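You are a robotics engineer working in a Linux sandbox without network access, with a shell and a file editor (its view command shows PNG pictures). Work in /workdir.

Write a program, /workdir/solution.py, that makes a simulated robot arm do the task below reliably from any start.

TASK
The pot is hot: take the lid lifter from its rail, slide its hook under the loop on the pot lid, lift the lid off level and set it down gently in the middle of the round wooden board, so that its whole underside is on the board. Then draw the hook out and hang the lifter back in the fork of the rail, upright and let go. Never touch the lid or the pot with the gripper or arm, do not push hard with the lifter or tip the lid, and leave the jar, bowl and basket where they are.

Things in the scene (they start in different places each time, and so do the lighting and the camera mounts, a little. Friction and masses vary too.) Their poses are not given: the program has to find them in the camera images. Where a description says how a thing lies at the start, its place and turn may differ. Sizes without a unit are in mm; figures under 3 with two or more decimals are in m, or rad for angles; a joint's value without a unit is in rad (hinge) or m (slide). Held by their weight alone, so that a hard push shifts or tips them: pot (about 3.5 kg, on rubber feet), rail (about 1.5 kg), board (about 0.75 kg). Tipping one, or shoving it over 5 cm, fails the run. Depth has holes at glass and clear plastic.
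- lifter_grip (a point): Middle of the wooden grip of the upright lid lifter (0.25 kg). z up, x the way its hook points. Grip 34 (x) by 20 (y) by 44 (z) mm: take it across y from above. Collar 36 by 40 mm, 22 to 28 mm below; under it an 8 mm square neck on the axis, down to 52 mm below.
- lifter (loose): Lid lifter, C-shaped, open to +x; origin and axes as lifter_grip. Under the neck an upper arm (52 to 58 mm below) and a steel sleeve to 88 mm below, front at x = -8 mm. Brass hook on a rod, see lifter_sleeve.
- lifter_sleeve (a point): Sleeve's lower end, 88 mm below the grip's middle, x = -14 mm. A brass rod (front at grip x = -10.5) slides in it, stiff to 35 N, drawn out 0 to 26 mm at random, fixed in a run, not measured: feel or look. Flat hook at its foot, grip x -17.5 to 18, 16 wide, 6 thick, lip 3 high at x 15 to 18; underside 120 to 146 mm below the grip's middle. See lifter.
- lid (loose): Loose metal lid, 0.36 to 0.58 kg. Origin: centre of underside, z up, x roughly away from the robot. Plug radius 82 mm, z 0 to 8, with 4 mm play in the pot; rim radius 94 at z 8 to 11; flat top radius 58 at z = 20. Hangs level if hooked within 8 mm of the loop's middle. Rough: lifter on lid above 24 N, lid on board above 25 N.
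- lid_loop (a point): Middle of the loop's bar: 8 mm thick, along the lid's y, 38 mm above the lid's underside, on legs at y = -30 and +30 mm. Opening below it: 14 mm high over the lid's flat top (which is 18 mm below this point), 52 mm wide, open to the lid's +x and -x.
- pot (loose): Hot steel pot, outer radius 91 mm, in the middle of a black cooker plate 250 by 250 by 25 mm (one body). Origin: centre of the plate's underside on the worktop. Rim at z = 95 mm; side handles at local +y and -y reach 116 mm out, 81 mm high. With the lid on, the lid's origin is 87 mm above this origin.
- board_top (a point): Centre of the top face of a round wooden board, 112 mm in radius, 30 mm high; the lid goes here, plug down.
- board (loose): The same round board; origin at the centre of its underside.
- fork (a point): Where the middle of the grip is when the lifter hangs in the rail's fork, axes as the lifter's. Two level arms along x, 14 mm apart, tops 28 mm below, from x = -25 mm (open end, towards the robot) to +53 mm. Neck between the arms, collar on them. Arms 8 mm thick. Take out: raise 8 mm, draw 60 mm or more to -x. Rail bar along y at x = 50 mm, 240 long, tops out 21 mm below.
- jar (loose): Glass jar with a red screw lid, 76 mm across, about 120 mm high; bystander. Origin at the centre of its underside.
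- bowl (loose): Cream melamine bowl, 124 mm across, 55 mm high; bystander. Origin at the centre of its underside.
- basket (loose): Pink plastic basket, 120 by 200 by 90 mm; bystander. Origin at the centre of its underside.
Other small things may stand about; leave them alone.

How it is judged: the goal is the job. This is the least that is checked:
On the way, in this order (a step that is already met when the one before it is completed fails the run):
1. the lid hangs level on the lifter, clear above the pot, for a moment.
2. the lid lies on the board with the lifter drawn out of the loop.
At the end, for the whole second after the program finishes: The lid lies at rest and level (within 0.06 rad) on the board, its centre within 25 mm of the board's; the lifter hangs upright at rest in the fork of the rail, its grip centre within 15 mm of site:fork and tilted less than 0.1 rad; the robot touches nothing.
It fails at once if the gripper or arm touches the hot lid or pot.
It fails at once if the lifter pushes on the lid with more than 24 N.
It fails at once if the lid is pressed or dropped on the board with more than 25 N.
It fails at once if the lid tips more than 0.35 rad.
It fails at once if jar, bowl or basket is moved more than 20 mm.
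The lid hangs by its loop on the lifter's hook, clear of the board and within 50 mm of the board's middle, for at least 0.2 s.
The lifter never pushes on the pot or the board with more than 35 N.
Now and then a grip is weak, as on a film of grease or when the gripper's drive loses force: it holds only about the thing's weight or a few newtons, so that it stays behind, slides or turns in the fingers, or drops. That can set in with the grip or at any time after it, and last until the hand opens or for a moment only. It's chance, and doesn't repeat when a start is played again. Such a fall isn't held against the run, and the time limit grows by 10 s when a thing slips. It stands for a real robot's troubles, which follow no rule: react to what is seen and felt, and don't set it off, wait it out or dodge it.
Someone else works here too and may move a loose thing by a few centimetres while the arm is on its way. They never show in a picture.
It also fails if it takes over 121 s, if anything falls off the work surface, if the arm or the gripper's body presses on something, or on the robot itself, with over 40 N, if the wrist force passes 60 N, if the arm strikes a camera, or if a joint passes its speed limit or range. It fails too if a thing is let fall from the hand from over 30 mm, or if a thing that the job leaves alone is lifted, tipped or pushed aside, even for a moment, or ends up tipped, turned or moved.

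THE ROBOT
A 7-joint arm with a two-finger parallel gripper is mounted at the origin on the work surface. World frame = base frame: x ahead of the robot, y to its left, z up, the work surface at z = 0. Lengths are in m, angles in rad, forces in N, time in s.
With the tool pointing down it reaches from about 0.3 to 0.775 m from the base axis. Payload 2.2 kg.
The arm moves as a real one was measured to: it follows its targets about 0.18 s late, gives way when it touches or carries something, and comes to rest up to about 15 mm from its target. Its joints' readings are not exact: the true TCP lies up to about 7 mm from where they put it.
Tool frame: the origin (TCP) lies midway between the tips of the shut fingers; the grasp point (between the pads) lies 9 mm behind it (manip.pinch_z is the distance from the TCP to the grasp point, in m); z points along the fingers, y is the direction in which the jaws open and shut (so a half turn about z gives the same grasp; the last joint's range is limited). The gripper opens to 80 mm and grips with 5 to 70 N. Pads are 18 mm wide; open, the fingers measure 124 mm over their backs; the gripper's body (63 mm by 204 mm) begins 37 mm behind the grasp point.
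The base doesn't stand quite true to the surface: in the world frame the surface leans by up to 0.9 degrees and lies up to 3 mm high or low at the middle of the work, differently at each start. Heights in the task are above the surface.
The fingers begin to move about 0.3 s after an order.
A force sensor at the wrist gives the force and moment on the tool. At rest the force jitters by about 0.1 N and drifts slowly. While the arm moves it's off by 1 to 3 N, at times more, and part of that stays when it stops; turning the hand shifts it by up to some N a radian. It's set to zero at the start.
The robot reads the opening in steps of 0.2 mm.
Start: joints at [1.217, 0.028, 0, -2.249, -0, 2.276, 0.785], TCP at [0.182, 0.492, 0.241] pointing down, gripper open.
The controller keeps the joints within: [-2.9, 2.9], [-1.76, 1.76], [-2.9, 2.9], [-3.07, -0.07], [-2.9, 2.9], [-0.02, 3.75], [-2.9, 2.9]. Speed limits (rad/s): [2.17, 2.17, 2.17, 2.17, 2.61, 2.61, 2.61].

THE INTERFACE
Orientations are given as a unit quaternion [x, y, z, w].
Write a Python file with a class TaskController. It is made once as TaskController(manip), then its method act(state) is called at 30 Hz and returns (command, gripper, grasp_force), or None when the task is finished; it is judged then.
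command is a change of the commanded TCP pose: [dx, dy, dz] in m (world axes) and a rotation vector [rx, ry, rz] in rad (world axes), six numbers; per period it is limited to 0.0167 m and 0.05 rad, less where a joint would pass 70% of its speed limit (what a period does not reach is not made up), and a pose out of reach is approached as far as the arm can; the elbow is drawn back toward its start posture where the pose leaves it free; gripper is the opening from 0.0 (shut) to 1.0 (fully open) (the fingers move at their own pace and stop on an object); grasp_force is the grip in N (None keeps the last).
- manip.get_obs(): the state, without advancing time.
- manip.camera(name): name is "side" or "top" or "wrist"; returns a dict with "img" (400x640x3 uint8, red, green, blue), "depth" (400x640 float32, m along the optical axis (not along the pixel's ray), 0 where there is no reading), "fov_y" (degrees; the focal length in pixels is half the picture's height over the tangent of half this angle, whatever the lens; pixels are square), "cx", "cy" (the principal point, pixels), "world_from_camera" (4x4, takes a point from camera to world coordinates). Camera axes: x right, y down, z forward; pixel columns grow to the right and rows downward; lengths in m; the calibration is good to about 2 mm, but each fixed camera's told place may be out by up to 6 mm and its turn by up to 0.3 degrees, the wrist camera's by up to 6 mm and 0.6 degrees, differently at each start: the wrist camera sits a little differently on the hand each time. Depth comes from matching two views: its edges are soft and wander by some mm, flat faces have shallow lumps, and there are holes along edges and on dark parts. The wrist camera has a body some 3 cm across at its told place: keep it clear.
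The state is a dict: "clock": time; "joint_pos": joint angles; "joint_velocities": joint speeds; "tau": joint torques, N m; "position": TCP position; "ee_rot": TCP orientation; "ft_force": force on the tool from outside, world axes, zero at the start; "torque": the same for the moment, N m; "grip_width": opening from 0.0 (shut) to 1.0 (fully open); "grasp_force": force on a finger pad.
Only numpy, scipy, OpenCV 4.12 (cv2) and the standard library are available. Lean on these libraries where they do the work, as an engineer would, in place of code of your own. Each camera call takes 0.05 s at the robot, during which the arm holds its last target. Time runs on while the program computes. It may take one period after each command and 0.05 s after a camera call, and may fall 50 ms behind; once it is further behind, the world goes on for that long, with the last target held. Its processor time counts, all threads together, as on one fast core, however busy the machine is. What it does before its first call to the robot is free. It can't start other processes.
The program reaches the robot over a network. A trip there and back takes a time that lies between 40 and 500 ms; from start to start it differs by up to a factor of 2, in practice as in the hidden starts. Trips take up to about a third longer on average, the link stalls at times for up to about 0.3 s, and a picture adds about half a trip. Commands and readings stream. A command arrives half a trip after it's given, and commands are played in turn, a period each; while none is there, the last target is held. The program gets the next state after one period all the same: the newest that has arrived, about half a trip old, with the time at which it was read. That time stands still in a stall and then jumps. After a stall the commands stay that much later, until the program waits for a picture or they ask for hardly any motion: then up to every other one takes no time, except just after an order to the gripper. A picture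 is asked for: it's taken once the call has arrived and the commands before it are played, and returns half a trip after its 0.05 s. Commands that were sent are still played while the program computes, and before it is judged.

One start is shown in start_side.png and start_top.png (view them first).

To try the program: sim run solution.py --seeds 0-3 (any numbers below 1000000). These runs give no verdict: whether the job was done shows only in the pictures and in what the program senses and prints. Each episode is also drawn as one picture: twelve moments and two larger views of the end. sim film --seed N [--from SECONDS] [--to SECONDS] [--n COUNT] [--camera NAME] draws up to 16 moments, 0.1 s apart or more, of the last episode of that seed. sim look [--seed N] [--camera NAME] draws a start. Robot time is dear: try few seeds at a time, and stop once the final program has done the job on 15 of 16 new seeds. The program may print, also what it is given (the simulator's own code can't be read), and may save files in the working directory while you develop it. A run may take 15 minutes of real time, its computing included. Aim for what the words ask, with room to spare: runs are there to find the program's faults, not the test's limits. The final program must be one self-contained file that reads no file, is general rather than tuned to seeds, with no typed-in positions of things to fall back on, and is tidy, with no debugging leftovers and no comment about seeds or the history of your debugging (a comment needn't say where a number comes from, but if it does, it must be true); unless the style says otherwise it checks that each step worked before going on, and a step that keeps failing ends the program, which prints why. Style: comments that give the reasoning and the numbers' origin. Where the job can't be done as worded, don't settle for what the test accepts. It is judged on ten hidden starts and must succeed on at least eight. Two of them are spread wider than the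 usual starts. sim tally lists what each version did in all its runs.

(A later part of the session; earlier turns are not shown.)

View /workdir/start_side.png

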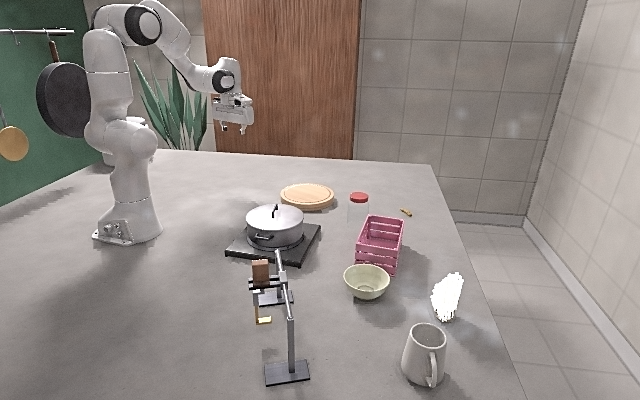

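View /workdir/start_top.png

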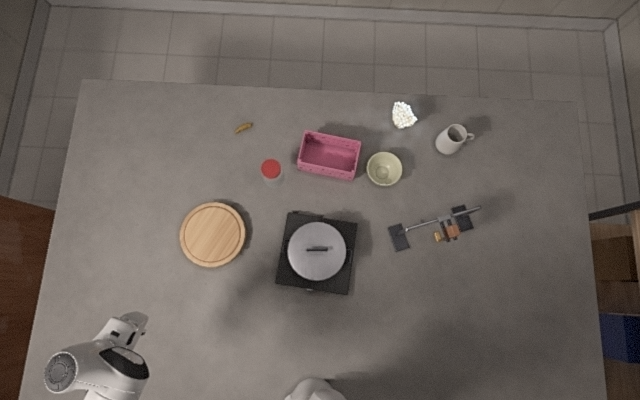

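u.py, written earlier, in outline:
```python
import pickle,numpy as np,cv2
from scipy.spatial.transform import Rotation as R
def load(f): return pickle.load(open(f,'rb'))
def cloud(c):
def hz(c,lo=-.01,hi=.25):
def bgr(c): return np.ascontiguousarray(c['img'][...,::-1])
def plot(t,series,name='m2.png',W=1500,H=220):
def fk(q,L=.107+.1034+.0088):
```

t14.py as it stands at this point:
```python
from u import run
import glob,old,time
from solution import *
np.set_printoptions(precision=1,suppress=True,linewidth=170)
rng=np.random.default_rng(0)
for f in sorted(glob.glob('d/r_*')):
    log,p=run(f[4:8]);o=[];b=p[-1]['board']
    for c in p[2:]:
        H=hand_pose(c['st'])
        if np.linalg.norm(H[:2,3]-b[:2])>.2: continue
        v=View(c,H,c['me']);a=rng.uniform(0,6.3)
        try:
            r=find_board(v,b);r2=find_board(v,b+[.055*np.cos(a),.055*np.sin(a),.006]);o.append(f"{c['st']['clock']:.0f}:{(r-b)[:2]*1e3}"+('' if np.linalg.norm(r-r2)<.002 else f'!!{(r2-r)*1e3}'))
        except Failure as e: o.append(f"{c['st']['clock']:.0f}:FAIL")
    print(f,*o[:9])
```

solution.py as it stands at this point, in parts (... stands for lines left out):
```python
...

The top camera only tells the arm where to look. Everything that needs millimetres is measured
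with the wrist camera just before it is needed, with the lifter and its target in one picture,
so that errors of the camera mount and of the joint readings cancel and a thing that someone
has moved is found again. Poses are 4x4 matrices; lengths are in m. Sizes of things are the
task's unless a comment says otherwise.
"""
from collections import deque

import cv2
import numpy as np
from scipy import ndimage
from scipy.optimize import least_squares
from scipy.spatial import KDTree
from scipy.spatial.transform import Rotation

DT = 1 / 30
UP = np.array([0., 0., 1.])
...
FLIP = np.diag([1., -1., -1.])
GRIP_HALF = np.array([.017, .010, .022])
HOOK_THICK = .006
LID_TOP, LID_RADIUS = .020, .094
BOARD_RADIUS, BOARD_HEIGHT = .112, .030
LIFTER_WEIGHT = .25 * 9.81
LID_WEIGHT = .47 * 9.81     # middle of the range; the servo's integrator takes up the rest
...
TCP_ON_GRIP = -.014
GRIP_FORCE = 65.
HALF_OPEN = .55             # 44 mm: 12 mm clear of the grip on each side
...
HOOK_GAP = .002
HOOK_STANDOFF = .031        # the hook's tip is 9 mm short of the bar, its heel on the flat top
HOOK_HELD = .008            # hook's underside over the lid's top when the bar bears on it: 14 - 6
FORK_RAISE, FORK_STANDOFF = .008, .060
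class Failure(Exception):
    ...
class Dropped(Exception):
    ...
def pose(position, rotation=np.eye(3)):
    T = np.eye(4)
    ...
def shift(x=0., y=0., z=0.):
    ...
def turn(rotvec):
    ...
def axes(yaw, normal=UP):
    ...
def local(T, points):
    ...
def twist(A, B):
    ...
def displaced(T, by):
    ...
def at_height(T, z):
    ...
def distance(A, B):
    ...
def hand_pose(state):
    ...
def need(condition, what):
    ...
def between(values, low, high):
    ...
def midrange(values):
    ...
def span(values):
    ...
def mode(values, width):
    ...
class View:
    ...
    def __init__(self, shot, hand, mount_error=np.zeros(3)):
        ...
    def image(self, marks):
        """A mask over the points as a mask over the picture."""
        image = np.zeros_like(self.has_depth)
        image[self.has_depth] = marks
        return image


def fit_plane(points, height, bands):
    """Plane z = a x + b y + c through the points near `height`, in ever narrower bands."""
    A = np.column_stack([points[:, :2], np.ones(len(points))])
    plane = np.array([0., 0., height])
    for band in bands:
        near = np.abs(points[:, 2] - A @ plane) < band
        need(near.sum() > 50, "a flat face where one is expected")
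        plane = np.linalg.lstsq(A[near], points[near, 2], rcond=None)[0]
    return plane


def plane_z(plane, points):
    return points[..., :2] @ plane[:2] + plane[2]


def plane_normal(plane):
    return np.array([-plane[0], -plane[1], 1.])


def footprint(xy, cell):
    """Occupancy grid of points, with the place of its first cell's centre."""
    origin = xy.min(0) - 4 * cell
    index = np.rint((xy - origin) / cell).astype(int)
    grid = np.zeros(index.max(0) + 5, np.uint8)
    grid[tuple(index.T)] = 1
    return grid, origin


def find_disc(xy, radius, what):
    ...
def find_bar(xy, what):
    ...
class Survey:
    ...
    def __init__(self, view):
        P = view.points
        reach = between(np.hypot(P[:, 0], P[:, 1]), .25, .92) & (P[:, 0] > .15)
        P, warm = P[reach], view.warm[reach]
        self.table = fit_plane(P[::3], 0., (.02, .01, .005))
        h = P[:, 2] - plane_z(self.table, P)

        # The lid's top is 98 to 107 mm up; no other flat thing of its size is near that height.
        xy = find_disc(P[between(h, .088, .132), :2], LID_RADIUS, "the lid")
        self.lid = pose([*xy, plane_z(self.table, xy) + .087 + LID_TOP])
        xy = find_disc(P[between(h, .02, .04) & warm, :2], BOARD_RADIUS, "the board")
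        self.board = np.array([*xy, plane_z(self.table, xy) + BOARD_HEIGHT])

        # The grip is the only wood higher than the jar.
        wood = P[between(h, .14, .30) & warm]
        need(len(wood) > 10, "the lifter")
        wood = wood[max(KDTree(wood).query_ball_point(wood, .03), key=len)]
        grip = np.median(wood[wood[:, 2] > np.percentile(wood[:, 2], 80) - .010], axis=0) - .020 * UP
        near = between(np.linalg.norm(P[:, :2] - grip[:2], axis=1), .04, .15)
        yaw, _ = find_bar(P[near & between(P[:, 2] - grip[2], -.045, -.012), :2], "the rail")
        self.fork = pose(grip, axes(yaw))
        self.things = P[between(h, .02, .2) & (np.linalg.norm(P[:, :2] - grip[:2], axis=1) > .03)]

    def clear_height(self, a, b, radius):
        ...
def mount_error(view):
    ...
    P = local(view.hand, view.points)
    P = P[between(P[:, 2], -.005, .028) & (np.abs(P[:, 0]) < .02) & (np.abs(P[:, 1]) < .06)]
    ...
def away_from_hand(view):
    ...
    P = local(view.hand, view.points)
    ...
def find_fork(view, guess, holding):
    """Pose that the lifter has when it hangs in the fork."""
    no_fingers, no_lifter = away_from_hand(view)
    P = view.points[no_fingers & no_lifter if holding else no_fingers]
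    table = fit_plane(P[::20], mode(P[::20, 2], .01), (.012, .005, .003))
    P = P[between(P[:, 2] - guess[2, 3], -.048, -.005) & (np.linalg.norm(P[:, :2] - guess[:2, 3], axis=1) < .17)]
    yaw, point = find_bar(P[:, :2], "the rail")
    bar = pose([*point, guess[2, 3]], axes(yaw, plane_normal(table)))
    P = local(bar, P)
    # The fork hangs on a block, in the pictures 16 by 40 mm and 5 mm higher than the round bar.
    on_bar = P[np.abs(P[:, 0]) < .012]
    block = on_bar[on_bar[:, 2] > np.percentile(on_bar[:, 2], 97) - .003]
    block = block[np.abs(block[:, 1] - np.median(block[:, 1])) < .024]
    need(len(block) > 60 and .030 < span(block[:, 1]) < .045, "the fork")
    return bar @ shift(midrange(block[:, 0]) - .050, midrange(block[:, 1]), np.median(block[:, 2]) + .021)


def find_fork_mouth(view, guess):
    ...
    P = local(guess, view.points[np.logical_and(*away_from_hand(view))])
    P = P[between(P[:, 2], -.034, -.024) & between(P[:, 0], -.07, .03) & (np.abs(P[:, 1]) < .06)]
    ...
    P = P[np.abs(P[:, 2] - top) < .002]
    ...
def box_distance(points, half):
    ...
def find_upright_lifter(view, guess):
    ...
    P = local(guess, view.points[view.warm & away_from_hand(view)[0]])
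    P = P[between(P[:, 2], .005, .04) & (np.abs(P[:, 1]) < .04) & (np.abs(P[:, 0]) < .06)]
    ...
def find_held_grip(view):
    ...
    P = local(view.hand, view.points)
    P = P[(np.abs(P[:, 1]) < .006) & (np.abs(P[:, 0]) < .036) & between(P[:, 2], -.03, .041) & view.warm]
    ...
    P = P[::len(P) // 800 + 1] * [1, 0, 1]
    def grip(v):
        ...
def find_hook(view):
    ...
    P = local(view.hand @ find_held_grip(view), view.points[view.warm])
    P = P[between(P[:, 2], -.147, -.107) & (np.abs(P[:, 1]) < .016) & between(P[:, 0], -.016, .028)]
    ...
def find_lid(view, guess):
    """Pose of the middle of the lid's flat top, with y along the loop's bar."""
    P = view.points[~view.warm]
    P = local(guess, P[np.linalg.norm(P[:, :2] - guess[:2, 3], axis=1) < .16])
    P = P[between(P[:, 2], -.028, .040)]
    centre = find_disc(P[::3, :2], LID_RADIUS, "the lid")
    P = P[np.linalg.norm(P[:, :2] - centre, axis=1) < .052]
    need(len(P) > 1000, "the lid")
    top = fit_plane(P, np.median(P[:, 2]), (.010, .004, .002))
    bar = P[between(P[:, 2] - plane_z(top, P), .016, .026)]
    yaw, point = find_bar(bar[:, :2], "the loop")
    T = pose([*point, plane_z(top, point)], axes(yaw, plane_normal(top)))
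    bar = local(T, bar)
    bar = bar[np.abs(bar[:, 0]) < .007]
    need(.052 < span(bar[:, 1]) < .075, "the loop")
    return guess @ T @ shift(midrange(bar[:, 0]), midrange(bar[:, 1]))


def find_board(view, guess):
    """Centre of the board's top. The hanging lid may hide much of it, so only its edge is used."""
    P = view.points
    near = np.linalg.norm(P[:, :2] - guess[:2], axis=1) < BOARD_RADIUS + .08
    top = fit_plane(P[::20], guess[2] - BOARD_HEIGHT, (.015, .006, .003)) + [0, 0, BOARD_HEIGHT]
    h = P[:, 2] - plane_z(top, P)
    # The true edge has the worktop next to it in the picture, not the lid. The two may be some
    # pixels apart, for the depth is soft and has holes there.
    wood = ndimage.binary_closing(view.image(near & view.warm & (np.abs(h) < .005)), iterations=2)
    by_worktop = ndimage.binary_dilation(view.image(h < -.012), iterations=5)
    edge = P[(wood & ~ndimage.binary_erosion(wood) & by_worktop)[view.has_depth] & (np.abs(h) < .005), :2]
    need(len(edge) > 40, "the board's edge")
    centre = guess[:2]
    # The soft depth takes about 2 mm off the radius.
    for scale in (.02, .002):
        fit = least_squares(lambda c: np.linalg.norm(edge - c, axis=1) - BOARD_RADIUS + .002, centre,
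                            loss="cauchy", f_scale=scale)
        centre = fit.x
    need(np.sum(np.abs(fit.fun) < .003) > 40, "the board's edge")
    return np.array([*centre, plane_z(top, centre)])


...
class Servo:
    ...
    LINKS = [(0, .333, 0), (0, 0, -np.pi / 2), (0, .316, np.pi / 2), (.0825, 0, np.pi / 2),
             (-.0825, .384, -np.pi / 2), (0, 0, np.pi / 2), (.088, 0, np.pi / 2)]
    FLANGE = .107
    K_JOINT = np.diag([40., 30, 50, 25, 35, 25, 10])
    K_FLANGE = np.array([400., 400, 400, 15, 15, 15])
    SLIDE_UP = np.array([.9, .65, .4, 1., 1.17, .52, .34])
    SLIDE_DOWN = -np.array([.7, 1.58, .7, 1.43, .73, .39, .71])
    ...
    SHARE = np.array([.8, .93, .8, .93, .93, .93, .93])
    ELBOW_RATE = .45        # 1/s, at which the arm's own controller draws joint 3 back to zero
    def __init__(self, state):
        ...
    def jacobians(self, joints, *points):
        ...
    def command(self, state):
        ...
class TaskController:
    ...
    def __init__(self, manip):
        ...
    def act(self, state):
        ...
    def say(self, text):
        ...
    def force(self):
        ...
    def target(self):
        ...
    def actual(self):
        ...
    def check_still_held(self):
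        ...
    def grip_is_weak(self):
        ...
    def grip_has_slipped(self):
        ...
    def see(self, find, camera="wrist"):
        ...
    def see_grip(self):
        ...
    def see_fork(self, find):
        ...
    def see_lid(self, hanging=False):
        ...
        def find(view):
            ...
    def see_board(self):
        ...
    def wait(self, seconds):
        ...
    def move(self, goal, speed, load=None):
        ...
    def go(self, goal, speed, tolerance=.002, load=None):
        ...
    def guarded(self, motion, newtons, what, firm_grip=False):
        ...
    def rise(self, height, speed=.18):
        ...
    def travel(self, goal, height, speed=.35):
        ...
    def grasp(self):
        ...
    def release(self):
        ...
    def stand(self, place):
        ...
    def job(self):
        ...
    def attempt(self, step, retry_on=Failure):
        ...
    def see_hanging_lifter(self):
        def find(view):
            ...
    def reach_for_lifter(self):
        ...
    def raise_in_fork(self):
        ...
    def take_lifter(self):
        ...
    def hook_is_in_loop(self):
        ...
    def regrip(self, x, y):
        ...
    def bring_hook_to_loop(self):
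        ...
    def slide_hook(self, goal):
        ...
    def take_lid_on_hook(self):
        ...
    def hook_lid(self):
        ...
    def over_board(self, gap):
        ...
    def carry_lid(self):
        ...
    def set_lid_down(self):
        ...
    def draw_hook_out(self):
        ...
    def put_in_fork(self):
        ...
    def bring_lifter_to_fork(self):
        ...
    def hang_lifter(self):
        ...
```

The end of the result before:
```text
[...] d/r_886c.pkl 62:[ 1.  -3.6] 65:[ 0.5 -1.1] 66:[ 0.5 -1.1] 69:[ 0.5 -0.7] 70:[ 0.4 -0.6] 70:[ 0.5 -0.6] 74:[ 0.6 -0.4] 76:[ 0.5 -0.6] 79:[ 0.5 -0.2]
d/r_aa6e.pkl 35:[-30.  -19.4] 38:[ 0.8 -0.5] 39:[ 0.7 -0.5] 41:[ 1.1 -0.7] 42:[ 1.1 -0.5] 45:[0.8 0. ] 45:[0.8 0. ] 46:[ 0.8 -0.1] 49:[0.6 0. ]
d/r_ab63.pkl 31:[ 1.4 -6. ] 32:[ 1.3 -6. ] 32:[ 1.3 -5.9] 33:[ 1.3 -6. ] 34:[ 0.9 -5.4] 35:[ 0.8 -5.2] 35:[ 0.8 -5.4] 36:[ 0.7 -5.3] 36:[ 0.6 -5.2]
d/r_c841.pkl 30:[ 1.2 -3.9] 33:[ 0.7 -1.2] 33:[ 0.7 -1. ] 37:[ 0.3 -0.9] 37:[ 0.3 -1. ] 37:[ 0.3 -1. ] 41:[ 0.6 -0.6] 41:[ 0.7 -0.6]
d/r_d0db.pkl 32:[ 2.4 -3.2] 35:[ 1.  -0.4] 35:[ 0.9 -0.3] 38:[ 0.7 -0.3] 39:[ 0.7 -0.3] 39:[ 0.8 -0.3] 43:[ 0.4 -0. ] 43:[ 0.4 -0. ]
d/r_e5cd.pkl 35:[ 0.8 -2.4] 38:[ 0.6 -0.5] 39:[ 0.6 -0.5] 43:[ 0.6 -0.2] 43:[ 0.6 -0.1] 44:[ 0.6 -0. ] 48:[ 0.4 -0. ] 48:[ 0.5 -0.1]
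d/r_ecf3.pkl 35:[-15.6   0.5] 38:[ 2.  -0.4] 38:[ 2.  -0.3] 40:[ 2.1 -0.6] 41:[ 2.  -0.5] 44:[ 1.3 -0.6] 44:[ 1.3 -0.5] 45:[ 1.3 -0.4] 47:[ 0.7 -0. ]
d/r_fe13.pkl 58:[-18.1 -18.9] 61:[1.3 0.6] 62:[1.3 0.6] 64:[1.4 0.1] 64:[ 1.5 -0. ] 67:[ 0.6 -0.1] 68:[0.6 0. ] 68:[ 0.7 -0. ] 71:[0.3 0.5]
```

```bash
cd /workdir; cat > t15.py <<'E'
from u import run
import glob
from solution import *
np.set_printoptions(precision=4,suppress=True,linewidth=170)
def table2(P,z):
    P=P[::20];P=P[np.abs(P[:,2]-z)<.03]
    return fit_plane(P,mode(P[:,2],.012),(.01,.006,.004,.003,.003))
for f in sorted(glob.glob('d/r_*')):
    log,p=run(f[4:8]);b=p[-1]['board'];A=[];B=[]
    for c in p[2:]:
        H=hand_pose(c['st'])
        if np.linalg.norm(H[:2,3]-b[:2])>.2: continue
        P=View(c,H,c['me']).points
        A.append(np.ptp([plane_z(fit_plane(P[::20],b[2]-.03+d,(.015,.006,.003)),b) for d in(-.01,0,.01)]))
        B.append(np.ptp([plane_z(table2(P,b[2]-.03+d),b) for d in(-.015,0,.015)]+[plane_z(fit_plane(P[::20],b[2]-.033,(.015,.006,.003,.003)),b)]))
    if A: print(f,max(A)*1e3,max(B)*1e3)
E
OMP_NUM_THREADS=1 python3 t15.py
```

```text
d/r_0159.pkl 0.23048749401170276 0.0
d/r_62ba.pkl 3.234198478956708 0.008481396394050683
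d/r_7f6d.pkl 0.0 0.03221651036834812
d/r_8133.pkl 10.920606794245225 3.0323679980821736
d/r_886c.pkl 7.244745020696932 0.0025719741640322508
d/r_aa6e.pkl 0.5795397975289132 0.0031040161228429453
d/r_ab63.pkl 0.0016285727881416162 0.004696507240130321
d/r_c841.pkl 1.9309221148568687 0.0005881980605151882
d/r_d0db.pkl 0.10014388856071937 0.0
d/r_e5cd.pkl 0.1809955770771393 0.002984570820287885
d/r_ecf3.pkl 0.0 4.248077027559777e-05
d/r_fe13.pkl 0.0004779299640341947 0.000670613252549794
```

```bash
cd /workdir; python3 - <<'E'
s=open('/workdir/solution.py').read()
def sub(a,b):
    global s
    assert s.count(a)==1,a
    s=s.replace(a,b)
sub('''def footprint(''','''def find_worktop(view):
    """The worktop's plane, begun at its commonest height so that the cooker plate cannot tilt it."""
    P = view.points[::20]
    P = P[np.abs(P[:, 2]) < .035]
    need(len(P) > 200, "the worktop")
    return fit_plane(P, mode(P[:, 2], .012), (.01, .006, .004, .003, .003))


def footprint(''')
sub("    table = fit_plane(P[::20], mode(P[::20, 2], .01), (.012, .005, .003))\n","")
sub("axes(yaw, plane_normal(table)))","axes(yaw, plane_normal(find_worktop(view))))")
sub("fit_plane(P[::20], guess[2] - BOARD_HEIGHT, (.015, .006, .003)) +","find_worktop(view) +")
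open('/workdir/solution.py','w').write(s)
E
cat > t16.py <<'E'
from u import run
import glob
from solution import *
np.set_printoptions(precision=1,suppress=True,linewidth=200)
for f in sorted(glob.glob('d/r_*')):
    log,p=run(f[4:8]);o=[]
    for c in p[2:]:
        v=View(c,hand_pose(c['st']),c['me']);w=find_worktop(v);h=v.points[:,2]-plane_z(w,v.points);o.append((np.mean(abs(h)<.003),np.mean(h<-.005)))
    o=np.array(o);print(f,'min inlier share %.2f, max share below plane %.3f'%(o[:,0].min(),o[:,1].max()))
E
OMP_NUM_THREADS=1 python3 t16.py; OMP_NUM_THREADS=1 python3 t14.py | grep -c '!!'; time sim run solution.py --seeds 100-107
```

```text
d/r_0159.pkl min inlier share 0.51, max share below plane 0.000
d/r_4a8b.pkl min inlier share 0.56, max share below plane 0.000
d/r_62ba.pkl min inlier share 0.45, max share below plane 0.000
d/r_7f6d.pkl min inlier share 0.49, max share below plane 0.000
d/r_8133.pkl min inlier share 0.32, max share below plane 0.096
d/r_886c.pkl min inlier share 0.49, max share below plane 0.000
d/r_aa6e.pkl min inlier share 0.54, max share below plane 0.000
d/r_ab63.pkl min inlier share 0.49, max share below plane 0.000
d/r_c841.pkl min inlier share 0.45, max share below plane 0.000
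d/r_d0db.pkl min inlier share 0.53, max share below plane 0.000
d/r_e5cd.pkl min inlier share 0.58, max share below plane 0.000
d/r_ecf3.pkl min inlier share 0.48, max share below plane 0.000
d/r_fe13.pkl min inlier share 0.55, max share below plane 0.000
0
seed 100: ran (57.54 s)
  peaks (forces smoothed over 0.04 s; joint_speed as a share of its limit): {'wrist_N': 6.6, 'joint_speed': 0.34}
  printed:
      13.0 s  lifter taken, its hook 145 mm below the grip
      24.9 s  lid on the hook: 3.7 N, 0.00 rad from level
      36.2 s  lid on the board, 0.9 mm from its middle
      39.4 s  hook out, the lid 0.9 mm from the board's middle
      56.2 s  lifter hung up, 0.8 mm from its place
      56.2 s  finished
seed 101: ran (62.43 s)
  peaks (forces smoothed over 0.04 s; joint_speed as a share of its limit): {'wrist_N': 7.4, 'joint_speed': 0.34}
  printed:
      15.9 s  lifter taken, its hook 129 mm below the grip
      28.7 s  lid on the hook: 4.4 N, 0.04 rad from level
      40.4 s  lid on the board, 0.1 mm from its middle
      43.8 s  hook out, the lid 0.4 mm from the board's middle
      61.0 s  lifter hung up, 1.4 mm from its place
      61.0 s  finished
seed 102: ran (68.11 s, 0.06 s of it while the program computed)
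  peaks (forces smoothed over 0.04 s; joint_speed as a share of its limit): {'wrist_N': 6.7, 'joint_speed': 0.35}; upsets: ['board was moved 26 mm at 36.8 s']
  printed:
      16.7 s  lifter taken, its hook 123 mm below the grip
      30.1 s  lid on the hook: 4.1 N, 0.01 rad from level
      44.9 s  lid on the board, 0.5 mm from its middle
      48.5 s  hook out, the lid 0.3 mm from the board's middle
      66.6 s  lifter hung up, 1.1 mm from its place
      66.6 s  finished
seed 103: ran (70.42 s)
  peaks (forces smoothed over 0.04 s; joint_speed as a share of its limit): {'wrist_N': 7.97, 'joint_speed': 0.35}; upsets: ['board was moved 18 mm at 35.8 s']
  printed:
      14.7 s  lifter taken, its hook 121 mm below the grip
      28.2 s  lid on the hook: 5.6 N, 0.00 rad from level
      43.8 s  lid on the board, 0.6 mm from its middle
      50.1 s  hook out, the lid 0.4 mm from the board's middle
      69.0 s  lifter hung up, 2.1 mm from its place
      69.0 s  finished
seed 104: ran (72.53 s, 0.05 s of it while the program computed)
  peaks (forces smoothed over 0.04 s; joint_speed as a share of its limit): {'wrist_N': 8.1, 'joint_speed': 0.34}
  printed:
      12.1 s  take_lifter: the grip is weak, or the lifter stayed behind in the fork; trying again
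      21.7 s  lifter taken, its hook 127 mm below the grip
      34.7 s  lid on the hook: 5.2 N, 0.01 rad from level
      46.9 s  lid on the board, 1.2 mm from its middle
      53.2 s  hook out, the lid 0.8 mm from the board's middle
      71.1 s  lifter hung up, 1.8 mm from its place
      71.1 s  finished
seed 105: ran (61.67 s, 0.05 s of it while the program computed)
  peaks (forces smoothed over 0.04 s; joint_speed as a share of its limit): {'wrist_N': 7.91, 'joint_speed': 0.33}; upsets: ['board was moved 29 mm at 33.9 s']
  printed:
      14.7 s  lifter taken, its hook 135 mm below the grip
      27.2 s  lid on the hook: 5.1 N, 0.02 rad from level
      40.2 s  lid on the board, 0.2 mm from its middle
      43.4 s  hook out, the lid 0.3 mm from the board's middle
      60.3 s  lifter hung up, 1.0 mm from its place
      60.3 s  finished
seed 106: ran (66.73 s)
  peaks (forces smoothed over 0.04 s; joint_speed as a share of its limit): {'wrist_N': 8.84, 'joint_speed': 0.36}
  printed:
      10.1 s  take_lifter: the grip is weak; trying again
      18.9 s  lifter taken, its hook 127 mm below the grip
      32.0 s  lid on the hook: 5.5 N, 0.01 rad from level
      44.1 s  lid on the board, 0.2 mm from its middle
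      48.0 s  hook out, the lid 0.2 mm from the board's middle
      65.3 s  lifter hung up, 1.3 mm from its place
      65.3 s  finished
seed 107: ran (62.13 s)
  peaks (forces smoothed over 0.04 s; joint_speed as a share of its limit): {'wrist_N': 7.32, 'joint_speed': 0.35}
  printed:
      15.7 s  lifter taken, its hook 145 mm below the grip
      28.6 s  lid on the hook: 4.4 N, 0.04 rad from level
      40.2 s  lid on the board, 0.8 mm from its middle
      43.6 s  hook out, the lid 0.9 mm from the board's middle
      60.7 s  lifter hung up, 0.8 mm from its place
      60.7 s  finished
seed 100 drawn, picture: /workdir/pics/film_41_100.png
seed 101 drawn, picture: /workdir/pics/film_41_101.png
seed 102 drawn, picture: /workdir/pics/film_41_102.png
seed 103 drawn, picture: /workdir/pics/film_41_103.png
seed 104 drawn, picture: /workdir/pics/film_41_104.png
seed 105 drawn, picture: /workdir/pics/film_41_105.png
seed 106 drawn, picture: /workdir/pics/film_41_106.png
seed 107 drawn, picture: /workdir/pics/film_41_107.png
8 run

real	7m51.921s
user	0m0.086s
sys	0m0.019s
```

```bash
cd /workdir; cat > t17.py <<'E'
from u import run,bgr,hz
from solution import *
np.set_printoptions(precision=4,suppress=True,linewidth=200)
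log,p=run('8133');ims=[]
for c in p[2:]:
    v=View(c,hand_pose(c['st']),c['me']);w=find_worktop(v);h=v.points[:,2]-plane_z(w,v.points);print(round(c['st']['clock'],1),w,round(np.mean(abs(h)<.003),2),round(np.mean(h<-.005),3))
    if np.mean(h<-.005)>.01: ims.append(np.hstack([bgr(c),hz(c,-.02,.05)]))
cv2.imwrite('m.png',np.vstack(ims[:1]+ims[-1:]))
E
OMP_NUM_THREADS=1 python3 t17.py
```

View /workdir/m.png

View /workdir/pics/film_41_104.png

```text
4.9 [ 0.0119 -0.0142  0.006 ] 0.8 0.0
6.6 [ 0.0114 -0.0133  0.0057] 0.75 0.0
8.6 [ 0.0106 -0.0124  0.0056] 0.67 0.0
10.0 [ 0.0106 -0.0124  0.0056] 0.69 0.0
11.5 [ 0.0111 -0.0123  0.0054] 0.7 0.0
13.8 [ 0.0101 -0.0102  0.006 ] 0.71 0.0
17.9 [ 0.0021 -0.0298  0.0042] 0.54 0.0
19.6 [-0.0001 -0.0292  0.0055] 0.53 0.0
21.7 [ 0.     -0.0286  0.0055] 0.51 0.0
22.0 [ 0.0001 -0.0285  0.0055] 0.51 0.0
24.4 [-0.0002 -0.0293  0.0051] 0.48 0.0
26.6 [ 0.0001 -0.0296  0.005 ] 0.49 0.0
28.4 [ 0.0001 -0.0311  0.0051] 0.51 0.0
30.6 [-0.0052 -0.0271  0.0069] 0.34 0.096
33.9 [-0.0066 -0.0209  0.0087] 0.35 0.047
34.3 [-0.0073 -0.0224  0.0081] 0.36 0.025
37.2 [-0.0083 -0.0291  0.0046] 0.43 0.0
37.5 [-0.0081 -0.0264  0.006 ] 0.4 0.001
37.9 [-0.0079 -0.0262  0.006 ] 0.4 0.001
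41.5 [-0.0061 -0.0239  0.0065] 0.33 0.005
41.8 [-0.0059 -0.0234  0.0066] 0.32 0.007
47.1 [ 0.0128 -0.0129  0.0054] 0.78 0.0
50.7 [ 0.0102 -0.01    0.0057] 0.7 0.0
51.0 [ 0.0103 -0.01    0.0057] 0.7 0.0
59.1 [ 0.0117 -0.013   0.0054] 0.76 0.0
```

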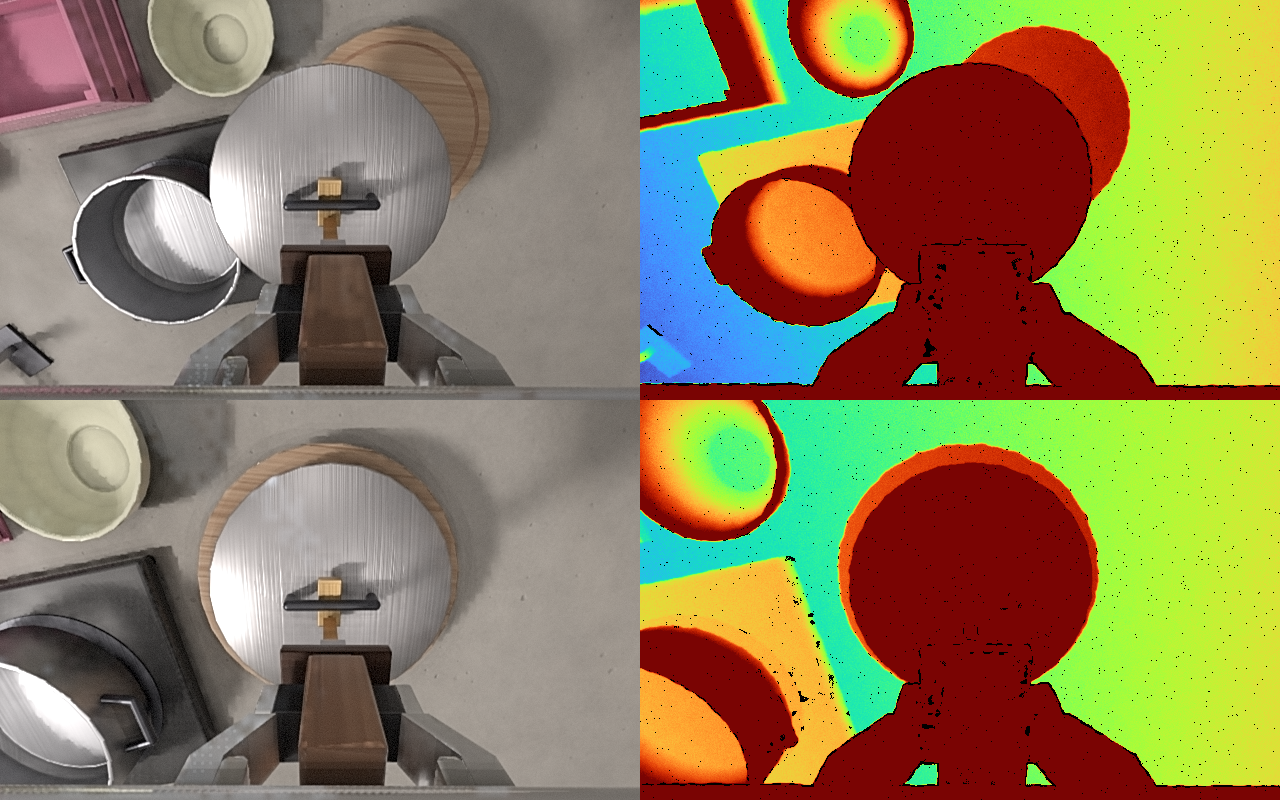

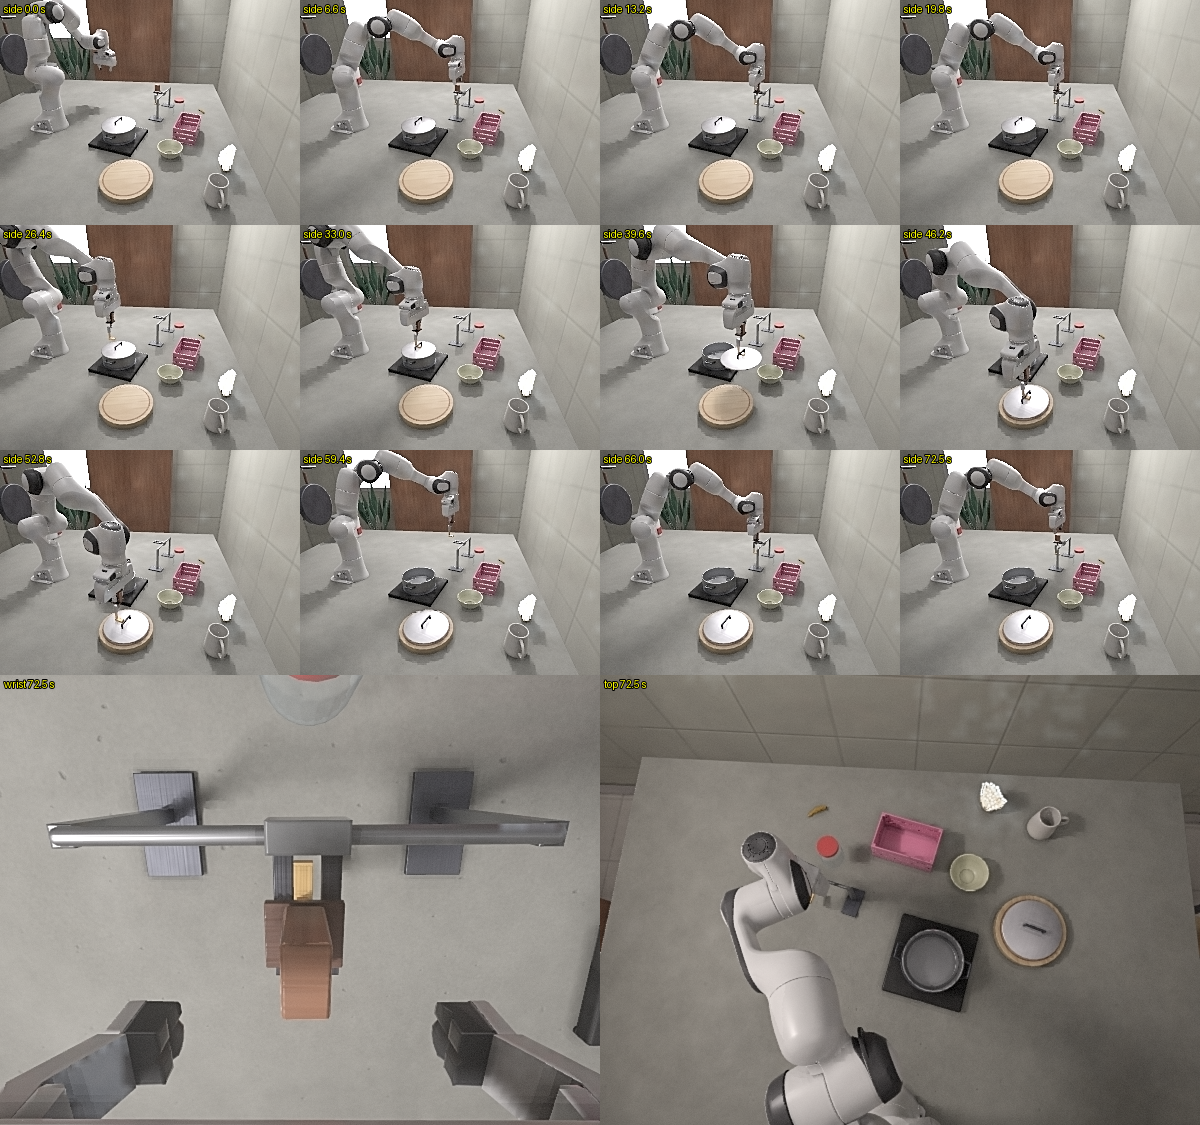

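```bash
cd /workdir; python3 - <<'E'
s=open('/workdir/solution.py').read()
def rep(a,b,new):
    global s
    i=s.index(a);j=s.index(b,i) if b else len(s);s=s[:i]+new+s[j:]
def sub(a,b):
    global s
    assert s.count(a)==1,a
    s=s.replace(a,b)
rep("def find_worktop","def footprint",'''def find_worktop(view):
    """The worktop's plane.

    With the errors of mount and joints it has been seen to lean by 0.035 rad, enough to put the
    cooker plate level with its other side. So the lean is searched for before the plane is fitted.
    """
    P = view.points[np.abs(view.points[:, 2]) < .05]
    need(len(P) > 4000, "the worktop")
    P = P[::len(P) // 2000]
    candidates = []
    for lean in product(np.linspace(-.06, .06, 11), repeat=2):
        h = P[:, 2] - P[:, :2] @ lean
        height = mode(h, .006)
        candidates.append((np.sum(np.abs(h - height) < .003), (*lean, height)))
    return fit_plane(P, max(candidates)[1], (.005, .003, .003))


''')
sub('''def fit_plane(points, height, bands):
    """Plane z = a x + b y + c through the points near `height`, in ever narrower bands."""''','''def fit_plane(points, plane, bands):
    """Improve the plane z = a x + b y + c with the points near it, in ever narrower bands."""''')
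sub("    plane = np.array([0., 0., height])\n","")
sub('''        self.table = fit_plane(P[::3], 0., (.02, .01, .005))
        h = P[:, 2] - plane_z(self.table, P)''','''        table = fit_plane(P[::3], (0, 0, 0), (.02, .01, .005))
        h = P[:, 2] - plane_z(table, P)''')
s=s.replace("self.table","table")
sub("fit_plane(P, np.median(P[:, 2]), (.010","fit_plane(P, (0, 0, np.median(P[:, 2])), (.010")
sub("from collections import deque\n","from collections import deque\nfrom itertools import product\n")
open('/workdir/solution.py','w').write(s)
E
export OMP_NUM_THREADS=1; python3 t16.py; python3 t14.py | grep -E '!!|FAIL|8133'; python3 - <<'E'
from u import run
import glob,time
from solution import *
for f in sorted(glob.glob('d/r_*')):
    log,p=run(f[4:8]);V=lambda c:View(c,hand_pose(c['st']),c['me']);S=Survey(V(p[0]));v=V(p[2]);t=time.time();find_worktop(v);t=time.time()-t
    F=find_fork(v,S.fork,False);print(f,np.round(twist(F,p[3]['fork'])*1e3,1),round(t,3))
E
```

```text
d/r_0159.pkl min inlier share 0.51, max share below plane 0.000
d/r_4a8b.pkl min inlier share 0.56, max share below plane 0.000
d/r_62ba.pkl min inlier share 0.45, max share below plane 0.000
d/r_7f6d.pkl min inlier share 0.49, max share below plane 0.000
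d/r_8133.pkl min inlier share 0.39, max share below plane 0.000
d/r_886c.pkl min inlier share 0.49, max share below plane 0.000
d/r_aa6e.pkl min inlier share 0.54, max share below plane 0.000
d/r_ab63.pkl min inlier share 0.49, max share below plane 0.000
d/r_c841.pkl min inlier share 0.45, max share below plane 0.000
d/r_d0db.pkl min inlier share 0.53, max share below plane 0.000
d/r_e5cd.pkl min inlier share 0.58, max share below plane 0.000
d/r_ecf3.pkl min inlier share 0.48, max share below plane 0.000
d/r_fe13.pkl min inlier share 0.55, max share below plane 0.000
d/r_7f6d.pkl 32:FAIL
d/r_8133.pkl 31:[ 0.7 -4.3] 34:[ 0.8 -1. ] 34:[ 0.7 -0.9] 37:[ 0.6 -0.4] 38:[ 0.5 -0.4] 38:[ 0.4 -0.3] 42:[0.4 0.3] 42:[0.5 0.2]
d/r_0159.pkl [-0.   0.   0.   0.  -0.2  0. ] 0.058
d/r_4a8b.pkl [ 0.   0.1  0.1 -3.9  1.4 -0.1] 0.047
d/r_62ba.pkl [ 0.   0.   0.  -0.1  0.3 -0. ] 0.044
d/r_7f6d.pkl [-0.  0.  0.  0. -0. -0.] 0.044
d/r_8133.pkl [-0.  -0.   0.   0.  -0.1  0. ] 0.055
d/r_886c.pkl [0.  0.  0.  0.1 0.  0. ] 0.056
d/r_aa6e.pkl [ 0.  -0.   0.   0.  -0.1  0. ] 0.06
d/r_ab63.pkl [-0.  0.  0.  0. -0. -0.] 0.057
d/r_c841.pkl [-0.  -0.   0.   0.1 -0.  -0. ] 0.051
d/r_d0db.pkl [ 0.  -0.   0.   0.2 -0.1 -0. ] 0.05
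d/r_e5cd.pkl [ 0. -0.  0. -0. -0.  0.] 0.052
d/r_ecf3.pkl [ 0.   0.   0.  -0.   0.2  0. ] 0.048
d/r_fe13.pkl [ 0.   0.1  0.1 -3.9  1.1 -0.1] 0.055
```

```bash
cd /workdir; md5sum solution.py; sim run solution.py --seeds 200-207 | grep -v drawn
```

```text
487ea62a4874933c1c16384e8b32d3a0  solution.py
seed 200: ran (60.28 s, 0.1 s of it while the program computed)
  peaks (forces smoothed over 0.04 s; joint_speed as a share of its limit): {'wrist_N': 8.24, 'joint_speed': 0.36}
  printed:
      14.1 s  lifter taken, its hook 127 mm below the grip
      26.6 s  lid on the hook: 5.3 N, 0.01 rad from level
      37.9 s  lid on the board, 0.4 mm from its middle
      41.9 s  hook out, the lid 0.4 mm from the board's middle
      58.8 s  lifter hung up, 2.1 mm from its place
      58.8 s  finished
seed 201: ran (66.73 s, 0.1 s of it while the program computed)
  peaks (forces smoothed over 0.04 s; joint_speed as a share of its limit): {'wrist_N': 7.6, 'joint_speed': 0.32}
  printed:
      15.5 s  lifter taken, its hook 121 mm below the grip
      29.4 s  lid on the hook: 4.4 N, 0.04 rad from level
      42.6 s  lid on the board, 0.5 mm from its middle
      47.7 s  hook out, the lid 0.2 mm from the board's middle
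      65.2 s  lifter hung up, 1.1 mm from its place
      65.2 s  finished
seed 202: ran (61.82 s, 0.05 s of it while the program computed)
  peaks (forces smoothed over 0.04 s; joint_speed as a share of its limit): {'wrist_N': 8.81, 'joint_speed': 0.33}
  printed:
      14.8 s  lifter taken, its hook 138 mm below the grip
      26.9 s  lid on the hook: 5.7 N, 0.03 rad from level
      39.4 s  lid on the board, 0.6 mm from its middle
      43.5 s  hook out, the lid 0.4 mm from the board's middle
      60.4 s  lifter hung up, 1.5 mm from its place
      60.4 s  finished
seed 203: ran (64.15 s)
  peaks (forces smoothed over 0.04 s; joint_speed as a share of its limit): {'wrist_N': 8.13, 'joint_speed': 0.34}; upsets: ['board was moved 23 mm at 34.8 s']
  printed:
      14.4 s  lifter taken, its hook 125 mm below the grip
      27.7 s  lid on the hook: 4.7 N, 0.01 rad from level
      41.6 s  lid on the board, 1.3 mm from its middle
      46.0 s  hook out, the lid 1.1 mm from the board's middle
      62.7 s  lifter hung up, 1.5 mm from its place
      62.7 s  finished
seed 204: ran (59.19 s)
  peaks (forces smoothed over 0.04 s; joint_speed as a share of its limit): {'wrist_N': 8.29, 'joint_speed': 0.28}
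  printed:
      12.9 s  lifter taken, its hook 142 mm below the grip
      25.1 s  lid on the hook: 5.3 N, 0.01 rad from level
      36.3 s  lid on the board, 0.2 mm from its middle
      40.5 s  hook out, the lid 0.2 mm from the board's middle
      57.8 s  lifter hung up, 2.2 mm from its place
      57.8 s  finished
seed 205: ran (66.49 s, 0.06 s of it while the program computed)
  peaks (forces smoothed over 0.04 s; joint_speed as a share of its limit): {'wrist_N': 8.17, 'joint_speed': 0.35}; upsets: ['board was moved 21 mm at 34.8 s']
  printed:
      15.3 s  lifter taken, its hook 130 mm below the grip
      28.1 s  lid on the hook: 4.8 N, 0.02 rad from level
      41.7 s  lid on the board, 0.6 mm from its middle
      46.6 s  hook out, the lid 1.0 mm from the board's middle
      65.1 s  lifter hung up, 1.8 mm from its place
      65.1 s  finished
seed 206: ran (59.14 s, 0.05 s of it while the program computed)
  peaks (forces smoothed over 0.04 s; joint_speed as a share of its limit): {'wrist_N': 7.64, 'joint_speed': 0.35}; upsets: ['board was moved 22 mm at 32.8 s']
  printed:
      14.6 s  lifter taken, its hook 136 mm below the grip
      26.0 s  lid on the hook: 4.6 N, 0.00 rad from level
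      38.6 s  lid on the board, 1.1 mm from its middle
      41.5 s  hook out, the lid 1.2 mm from the board's middle
      57.8 s  lifter hung up, 1.0 mm from its place
      57.8 s  finished
seed 207: ran (66.08 s, 0.1 s of it while the program computed)
  peaks (forces smoothed over 0.04 s; joint_speed as a share of its limit): {'wrist_N': 8.59, 'joint_speed': 0.33}; upsets: ['board was moved 16 mm at 34.2 s']
  printed:
      15.4 s  lifter taken, its hook 122 mm below the grip
      27.5 s  lid on the hook: 5.5 N, 0.01 rad from level
      43.1 s  lid on the board, 0.7 mm from its middle
      47.4 s  hook out, the lid 0.8 mm from the board's middle
      64.7 s  lifter hung up, 1.7 mm from its place
      64.7 s  finished
8 run
```

```bash
cd /workdir; sim run solution.py --seeds 208-215 | grep -v drawn
```

```text
seed 208: ran (67.67 s, 0.1 s of it while the program computed)
  peaks (forces smoothed over 0.04 s; joint_speed as a share of its limit): {'wrist_N': 8.13, 'joint_speed': 0.37}
  printed:
      10.7 s  take_lifter: the grip is weak; trying again
      19.3 s  lifter taken, its hook 144 mm below the grip
      31.7 s  lid on the hook: 5.4 N, 0.05 rad from level
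      44.7 s  lid on the board, 0.1 mm from its middle
      49.0 s  hook out, the lid 0.3 mm from the board's middle
      66.3 s  lifter hung up, 0.9 mm from its place
      66.3 s  finished
seed 209: ran (63.17 s, 0.05 s of it while the program computed)
  peaks (forces smoothed over 0.04 s; joint_speed as a share of its limit): {'wrist_N': 7.24, 'joint_speed': 0.33}
  printed:
      15.5 s  lifter taken, its hook 133 mm below the grip
      29.4 s  lid on the hook: 4.7 N, 0.00 rad from level
      40.9 s  lid on the board, 0.5 mm from its middle
      44.3 s  hook out, the lid 0.3 mm from the board's middle
      61.8 s  lifter hung up, 1.1 mm from its place
      61.8 s  finished
seed 210: ran (65.98 s, 0.05 s of it while the program computed)
  peaks (forces smoothed over 0.04 s; joint_speed as a share of its limit): {'wrist_N': 6.79, 'joint_speed': 0.36}; upsets: ['board was moved 23 mm at 36.0 s']
  printed:
      15.5 s  lifter taken, its hook 132 mm below the grip
      28.8 s  lid on the hook: 3.9 N, 0.01 rad from level
      43.2 s  lid on the board, 0.7 mm from its middle
      46.9 s  hook out, the lid 0.3 mm from the board's middle
      64.5 s  lifter hung up, 1.0 mm from its place
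      64.5 s  finished
seed 211: ran (70.18 s, 0.15 s of it while the program computed)
  peaks (forces smoothed over 0.04 s; joint_speed as a share of its limit): {'wrist_N': 8.31, 'joint_speed': 0.33}; upsets: ['board was moved 22 mm at 40.1 s']
  printed:
      10.1 s  take_lifter: the grip is weak; trying again
      19.7 s  lifter taken, its hook 126 mm below the grip
      32.5 s  lid on the hook: 5.4 N, 0.00 rad from level
      46.6 s  lid on the board, 0.6 mm from its middle
      50.8 s  hook out, the lid 0.2 mm from the board's middle
      68.8 s  lifter hung up, 1.6 mm from its place
      68.8 s  finished
seed 212: ran (58.76 s, 0.05 s of it while the program computed)
  peaks (forces smoothed over 0.04 s; joint_speed as a share of its limit): {'wrist_N': 7.06, 'joint_speed': 0.32}
  printed:
      14.7 s  lifter taken, its hook 128 mm below the grip
      26.8 s  lid on the hook: 4.0 N, 0.00 rad from level
      37.9 s  lid on the board, 0.6 mm from its middle
      41.1 s  hook out, the lid 0.2 mm from the board's middle
      57.4 s  lifter hung up, 1.1 mm from its place
      57.4 s  finished
seed 213: ran (65.62 s, 0.05 s of it while the program computed)
  peaks (forces smoothed over 0.04 s; joint_speed as a share of its limit): {'wrist_N': 7.83, 'joint_speed': 0.28}
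  printed:
      15.6 s  lifter taken, its hook 144 mm below the grip
      29.9 s  lid on the hook: 4.6 N, 0.01 rad from level
      42.5 s  lid on the board, 0.9 mm from its middle
      46.3 s  hook out, the lid 0.4 mm from the board's middle
      64.2 s  lifter hung up, 1.2 mm from its place
      64.2 s  finished
seed 214: ran (67.97 s, 0.06 s of it while the program computed)
  peaks (forces smoothed over 0.04 s; joint_speed as a share of its limit): {'wrist_N': 8.7, 'joint_speed': 0.38}; upsets: ['board was moved 24 mm at 37.1 s']
  printed:
      16.7 s  lifter taken, its hook 142 mm below the grip
      30.2 s  lid on the hook: 5.1 N, 0.04 rad from level
      45.1 s  lid on the board, 0.4 mm from its middle
      48.7 s  hook out, the lid 0.5 mm from the board's middle
      66.5 s  lifter hung up, 1.5 mm from its place
      66.5 s  finished
seed 215: ran (61.4 s, 0.05 s of it while the program computed)
  peaks (forces smoothed over 0.04 s; joint_speed as a share of its limit): {'wrist_N': 7.02, 'joint_speed': 0.34}; upsets: ['board was moved 25 mm at 32.7 s']
  printed:
      13.6 s  lifter taken, its hook 121 mm below the grip
      26.4 s  lid on the hook: 4.0 N, 0.00 rad from level
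      40.0 s  lid on the board, 0.7 mm from its middle
      43.3 s  hook out, the lid 1.1 mm from the board's middle
      60.0 s  lifter hung up, 1.6 mm from its place
      60.0 s  finished
8 run
```

```bash
cd /workdir; python3 - <<'E'
import cv2,glob,numpy as np
o=[]
for s in range(200,216):
    im=cv2.imread(glob.glob(f'pics/film_*_{s}.png')[0]);a=im[675:,:600][60:400,150:470];b=im[675:,600:][60:400,90:560]
    t=cv2.resize(np.hstack([a,b]),None,fx=.62,fy=.62,interpolation=cv2.INTER_AREA);cv2.putText(t,str(s),(3,15),0,.55,(0,0,255),2);o.append(t)
cv2.imwrite('m.png',np.vstack([np.hstack(o[i:i+4]) for i in range(0,16,4)]))
E
sim tally; md5sum solution.py; grep -nE "seed|debug|open\(|pickle" solution.py; awk 'length>120' solution.py | wc -l
```

View /workdir/m.png

```text
version 1, probe0.py: 3 runs, on seeds 1-2,6; peak wrist force 0 N, highest fall 0 mm, largest shift of a thing to be left alone 0 mm
version 2, probe1.py: 2 runs, on seeds 1,6; peak wrist force 2 N, highest fall 0 mm, largest shift of a thing to be left alone 0 mm
version 3, dev.py: 1 runs, on seeds 1; peak wrist force 8 N, highest fall 0 mm, largest shift of a thing to be left alone 0 mm
version 4, dev.py: 14 runs, on seeds 2-13; peak wrist force 8 N, highest fall 1 mm, largest shift of a thing to be left alone 0 mm
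version 5, dev.py: 8 runs, on seeds 14-21; peak wrist force 9 N, highest fall 1 mm, largest shift of a thing to be left alone 0 mm
version 6, injB.py: 1 runs, on seeds 23; peak wrist force 8 N, highest fall 0 mm, largest shift of a thing to be left alone 0 mm
version 7, injA.py: 1 runs, on seeds 22; peak wrist force 8 N, highest fall 1 mm, largest shift of a thing to be left alone 0 mm
version 8, injC.py: 2 runs, on seeds 24; peak wrist force 7 N, highest fall 0 mm, largest shift of a thing to be left alone 0 mm
version 9, injB.py: 1 runs, on seeds 23; peak wrist force 8 N, highest fall 0 mm, largest shift of a thing to be left alone 0 mm
version 10, solution.py: 8 runs, on seeds 100-107; peak wrist force 9 N, highest fall 1 mm, largest shift of a thing to be left alone 0 mm
version 11, solution.py as it stands: 16 runs, on seeds 200-215; peak wrist force 9 N, highest fall 1 mm, largest shift of a thing to be left alone 0 mm
487ea62a4874933c1c16384e8b32d3a0  solution.py
0
```

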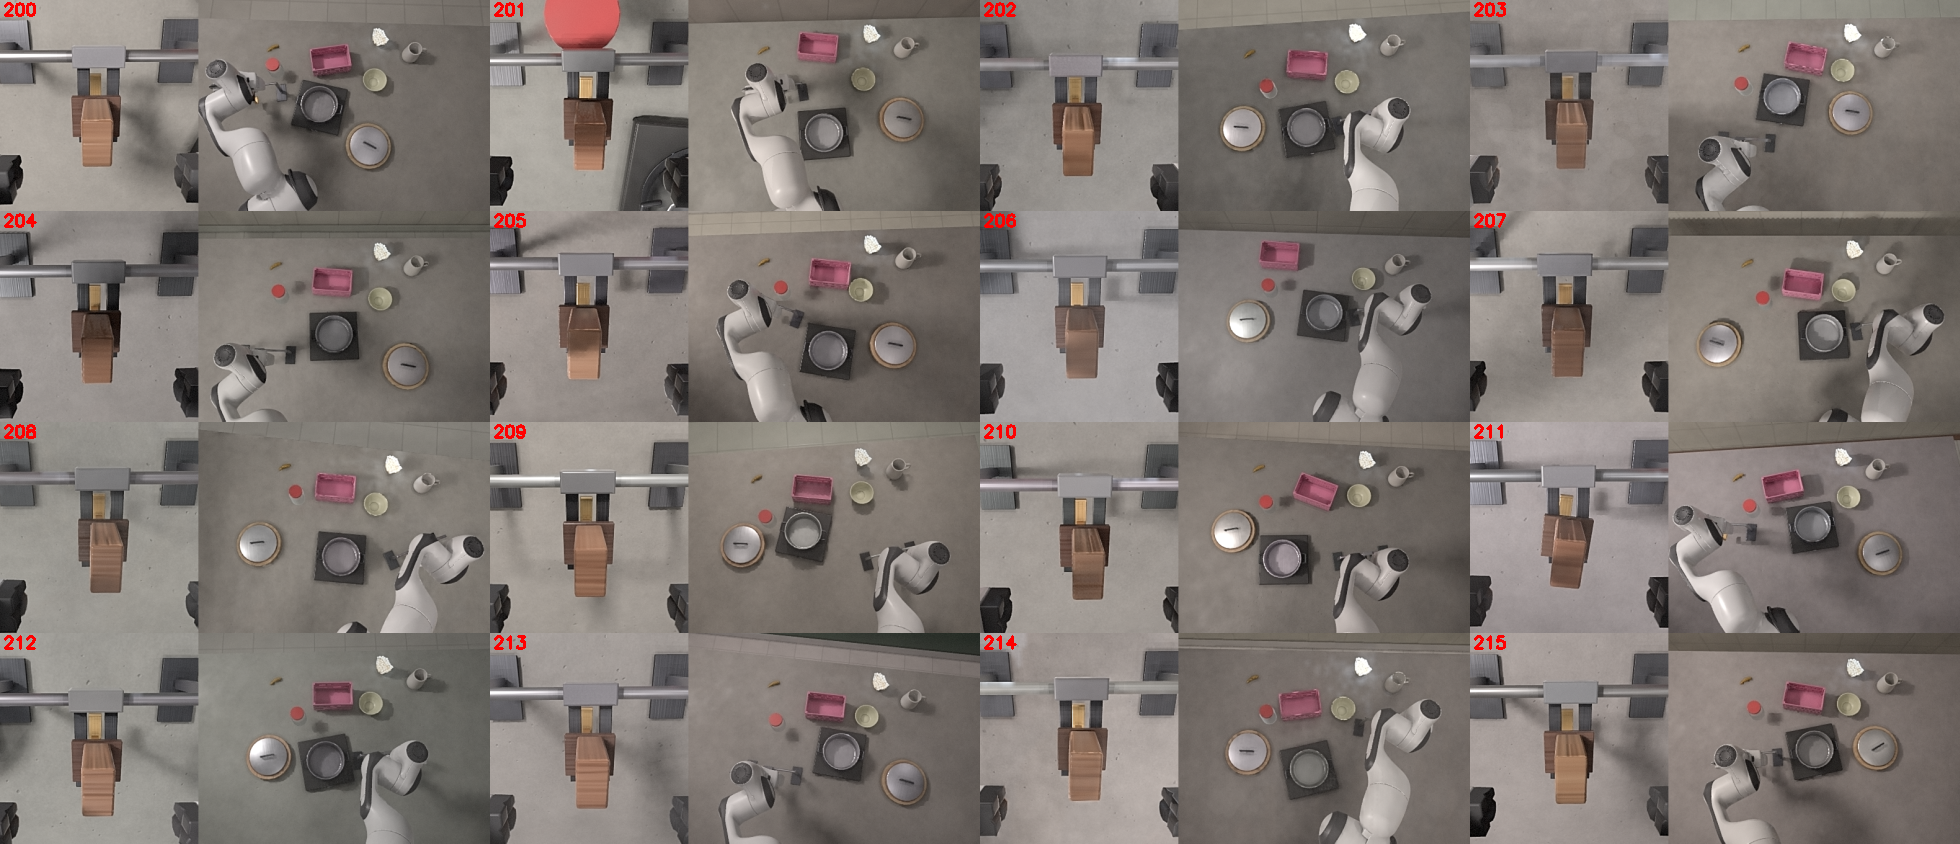

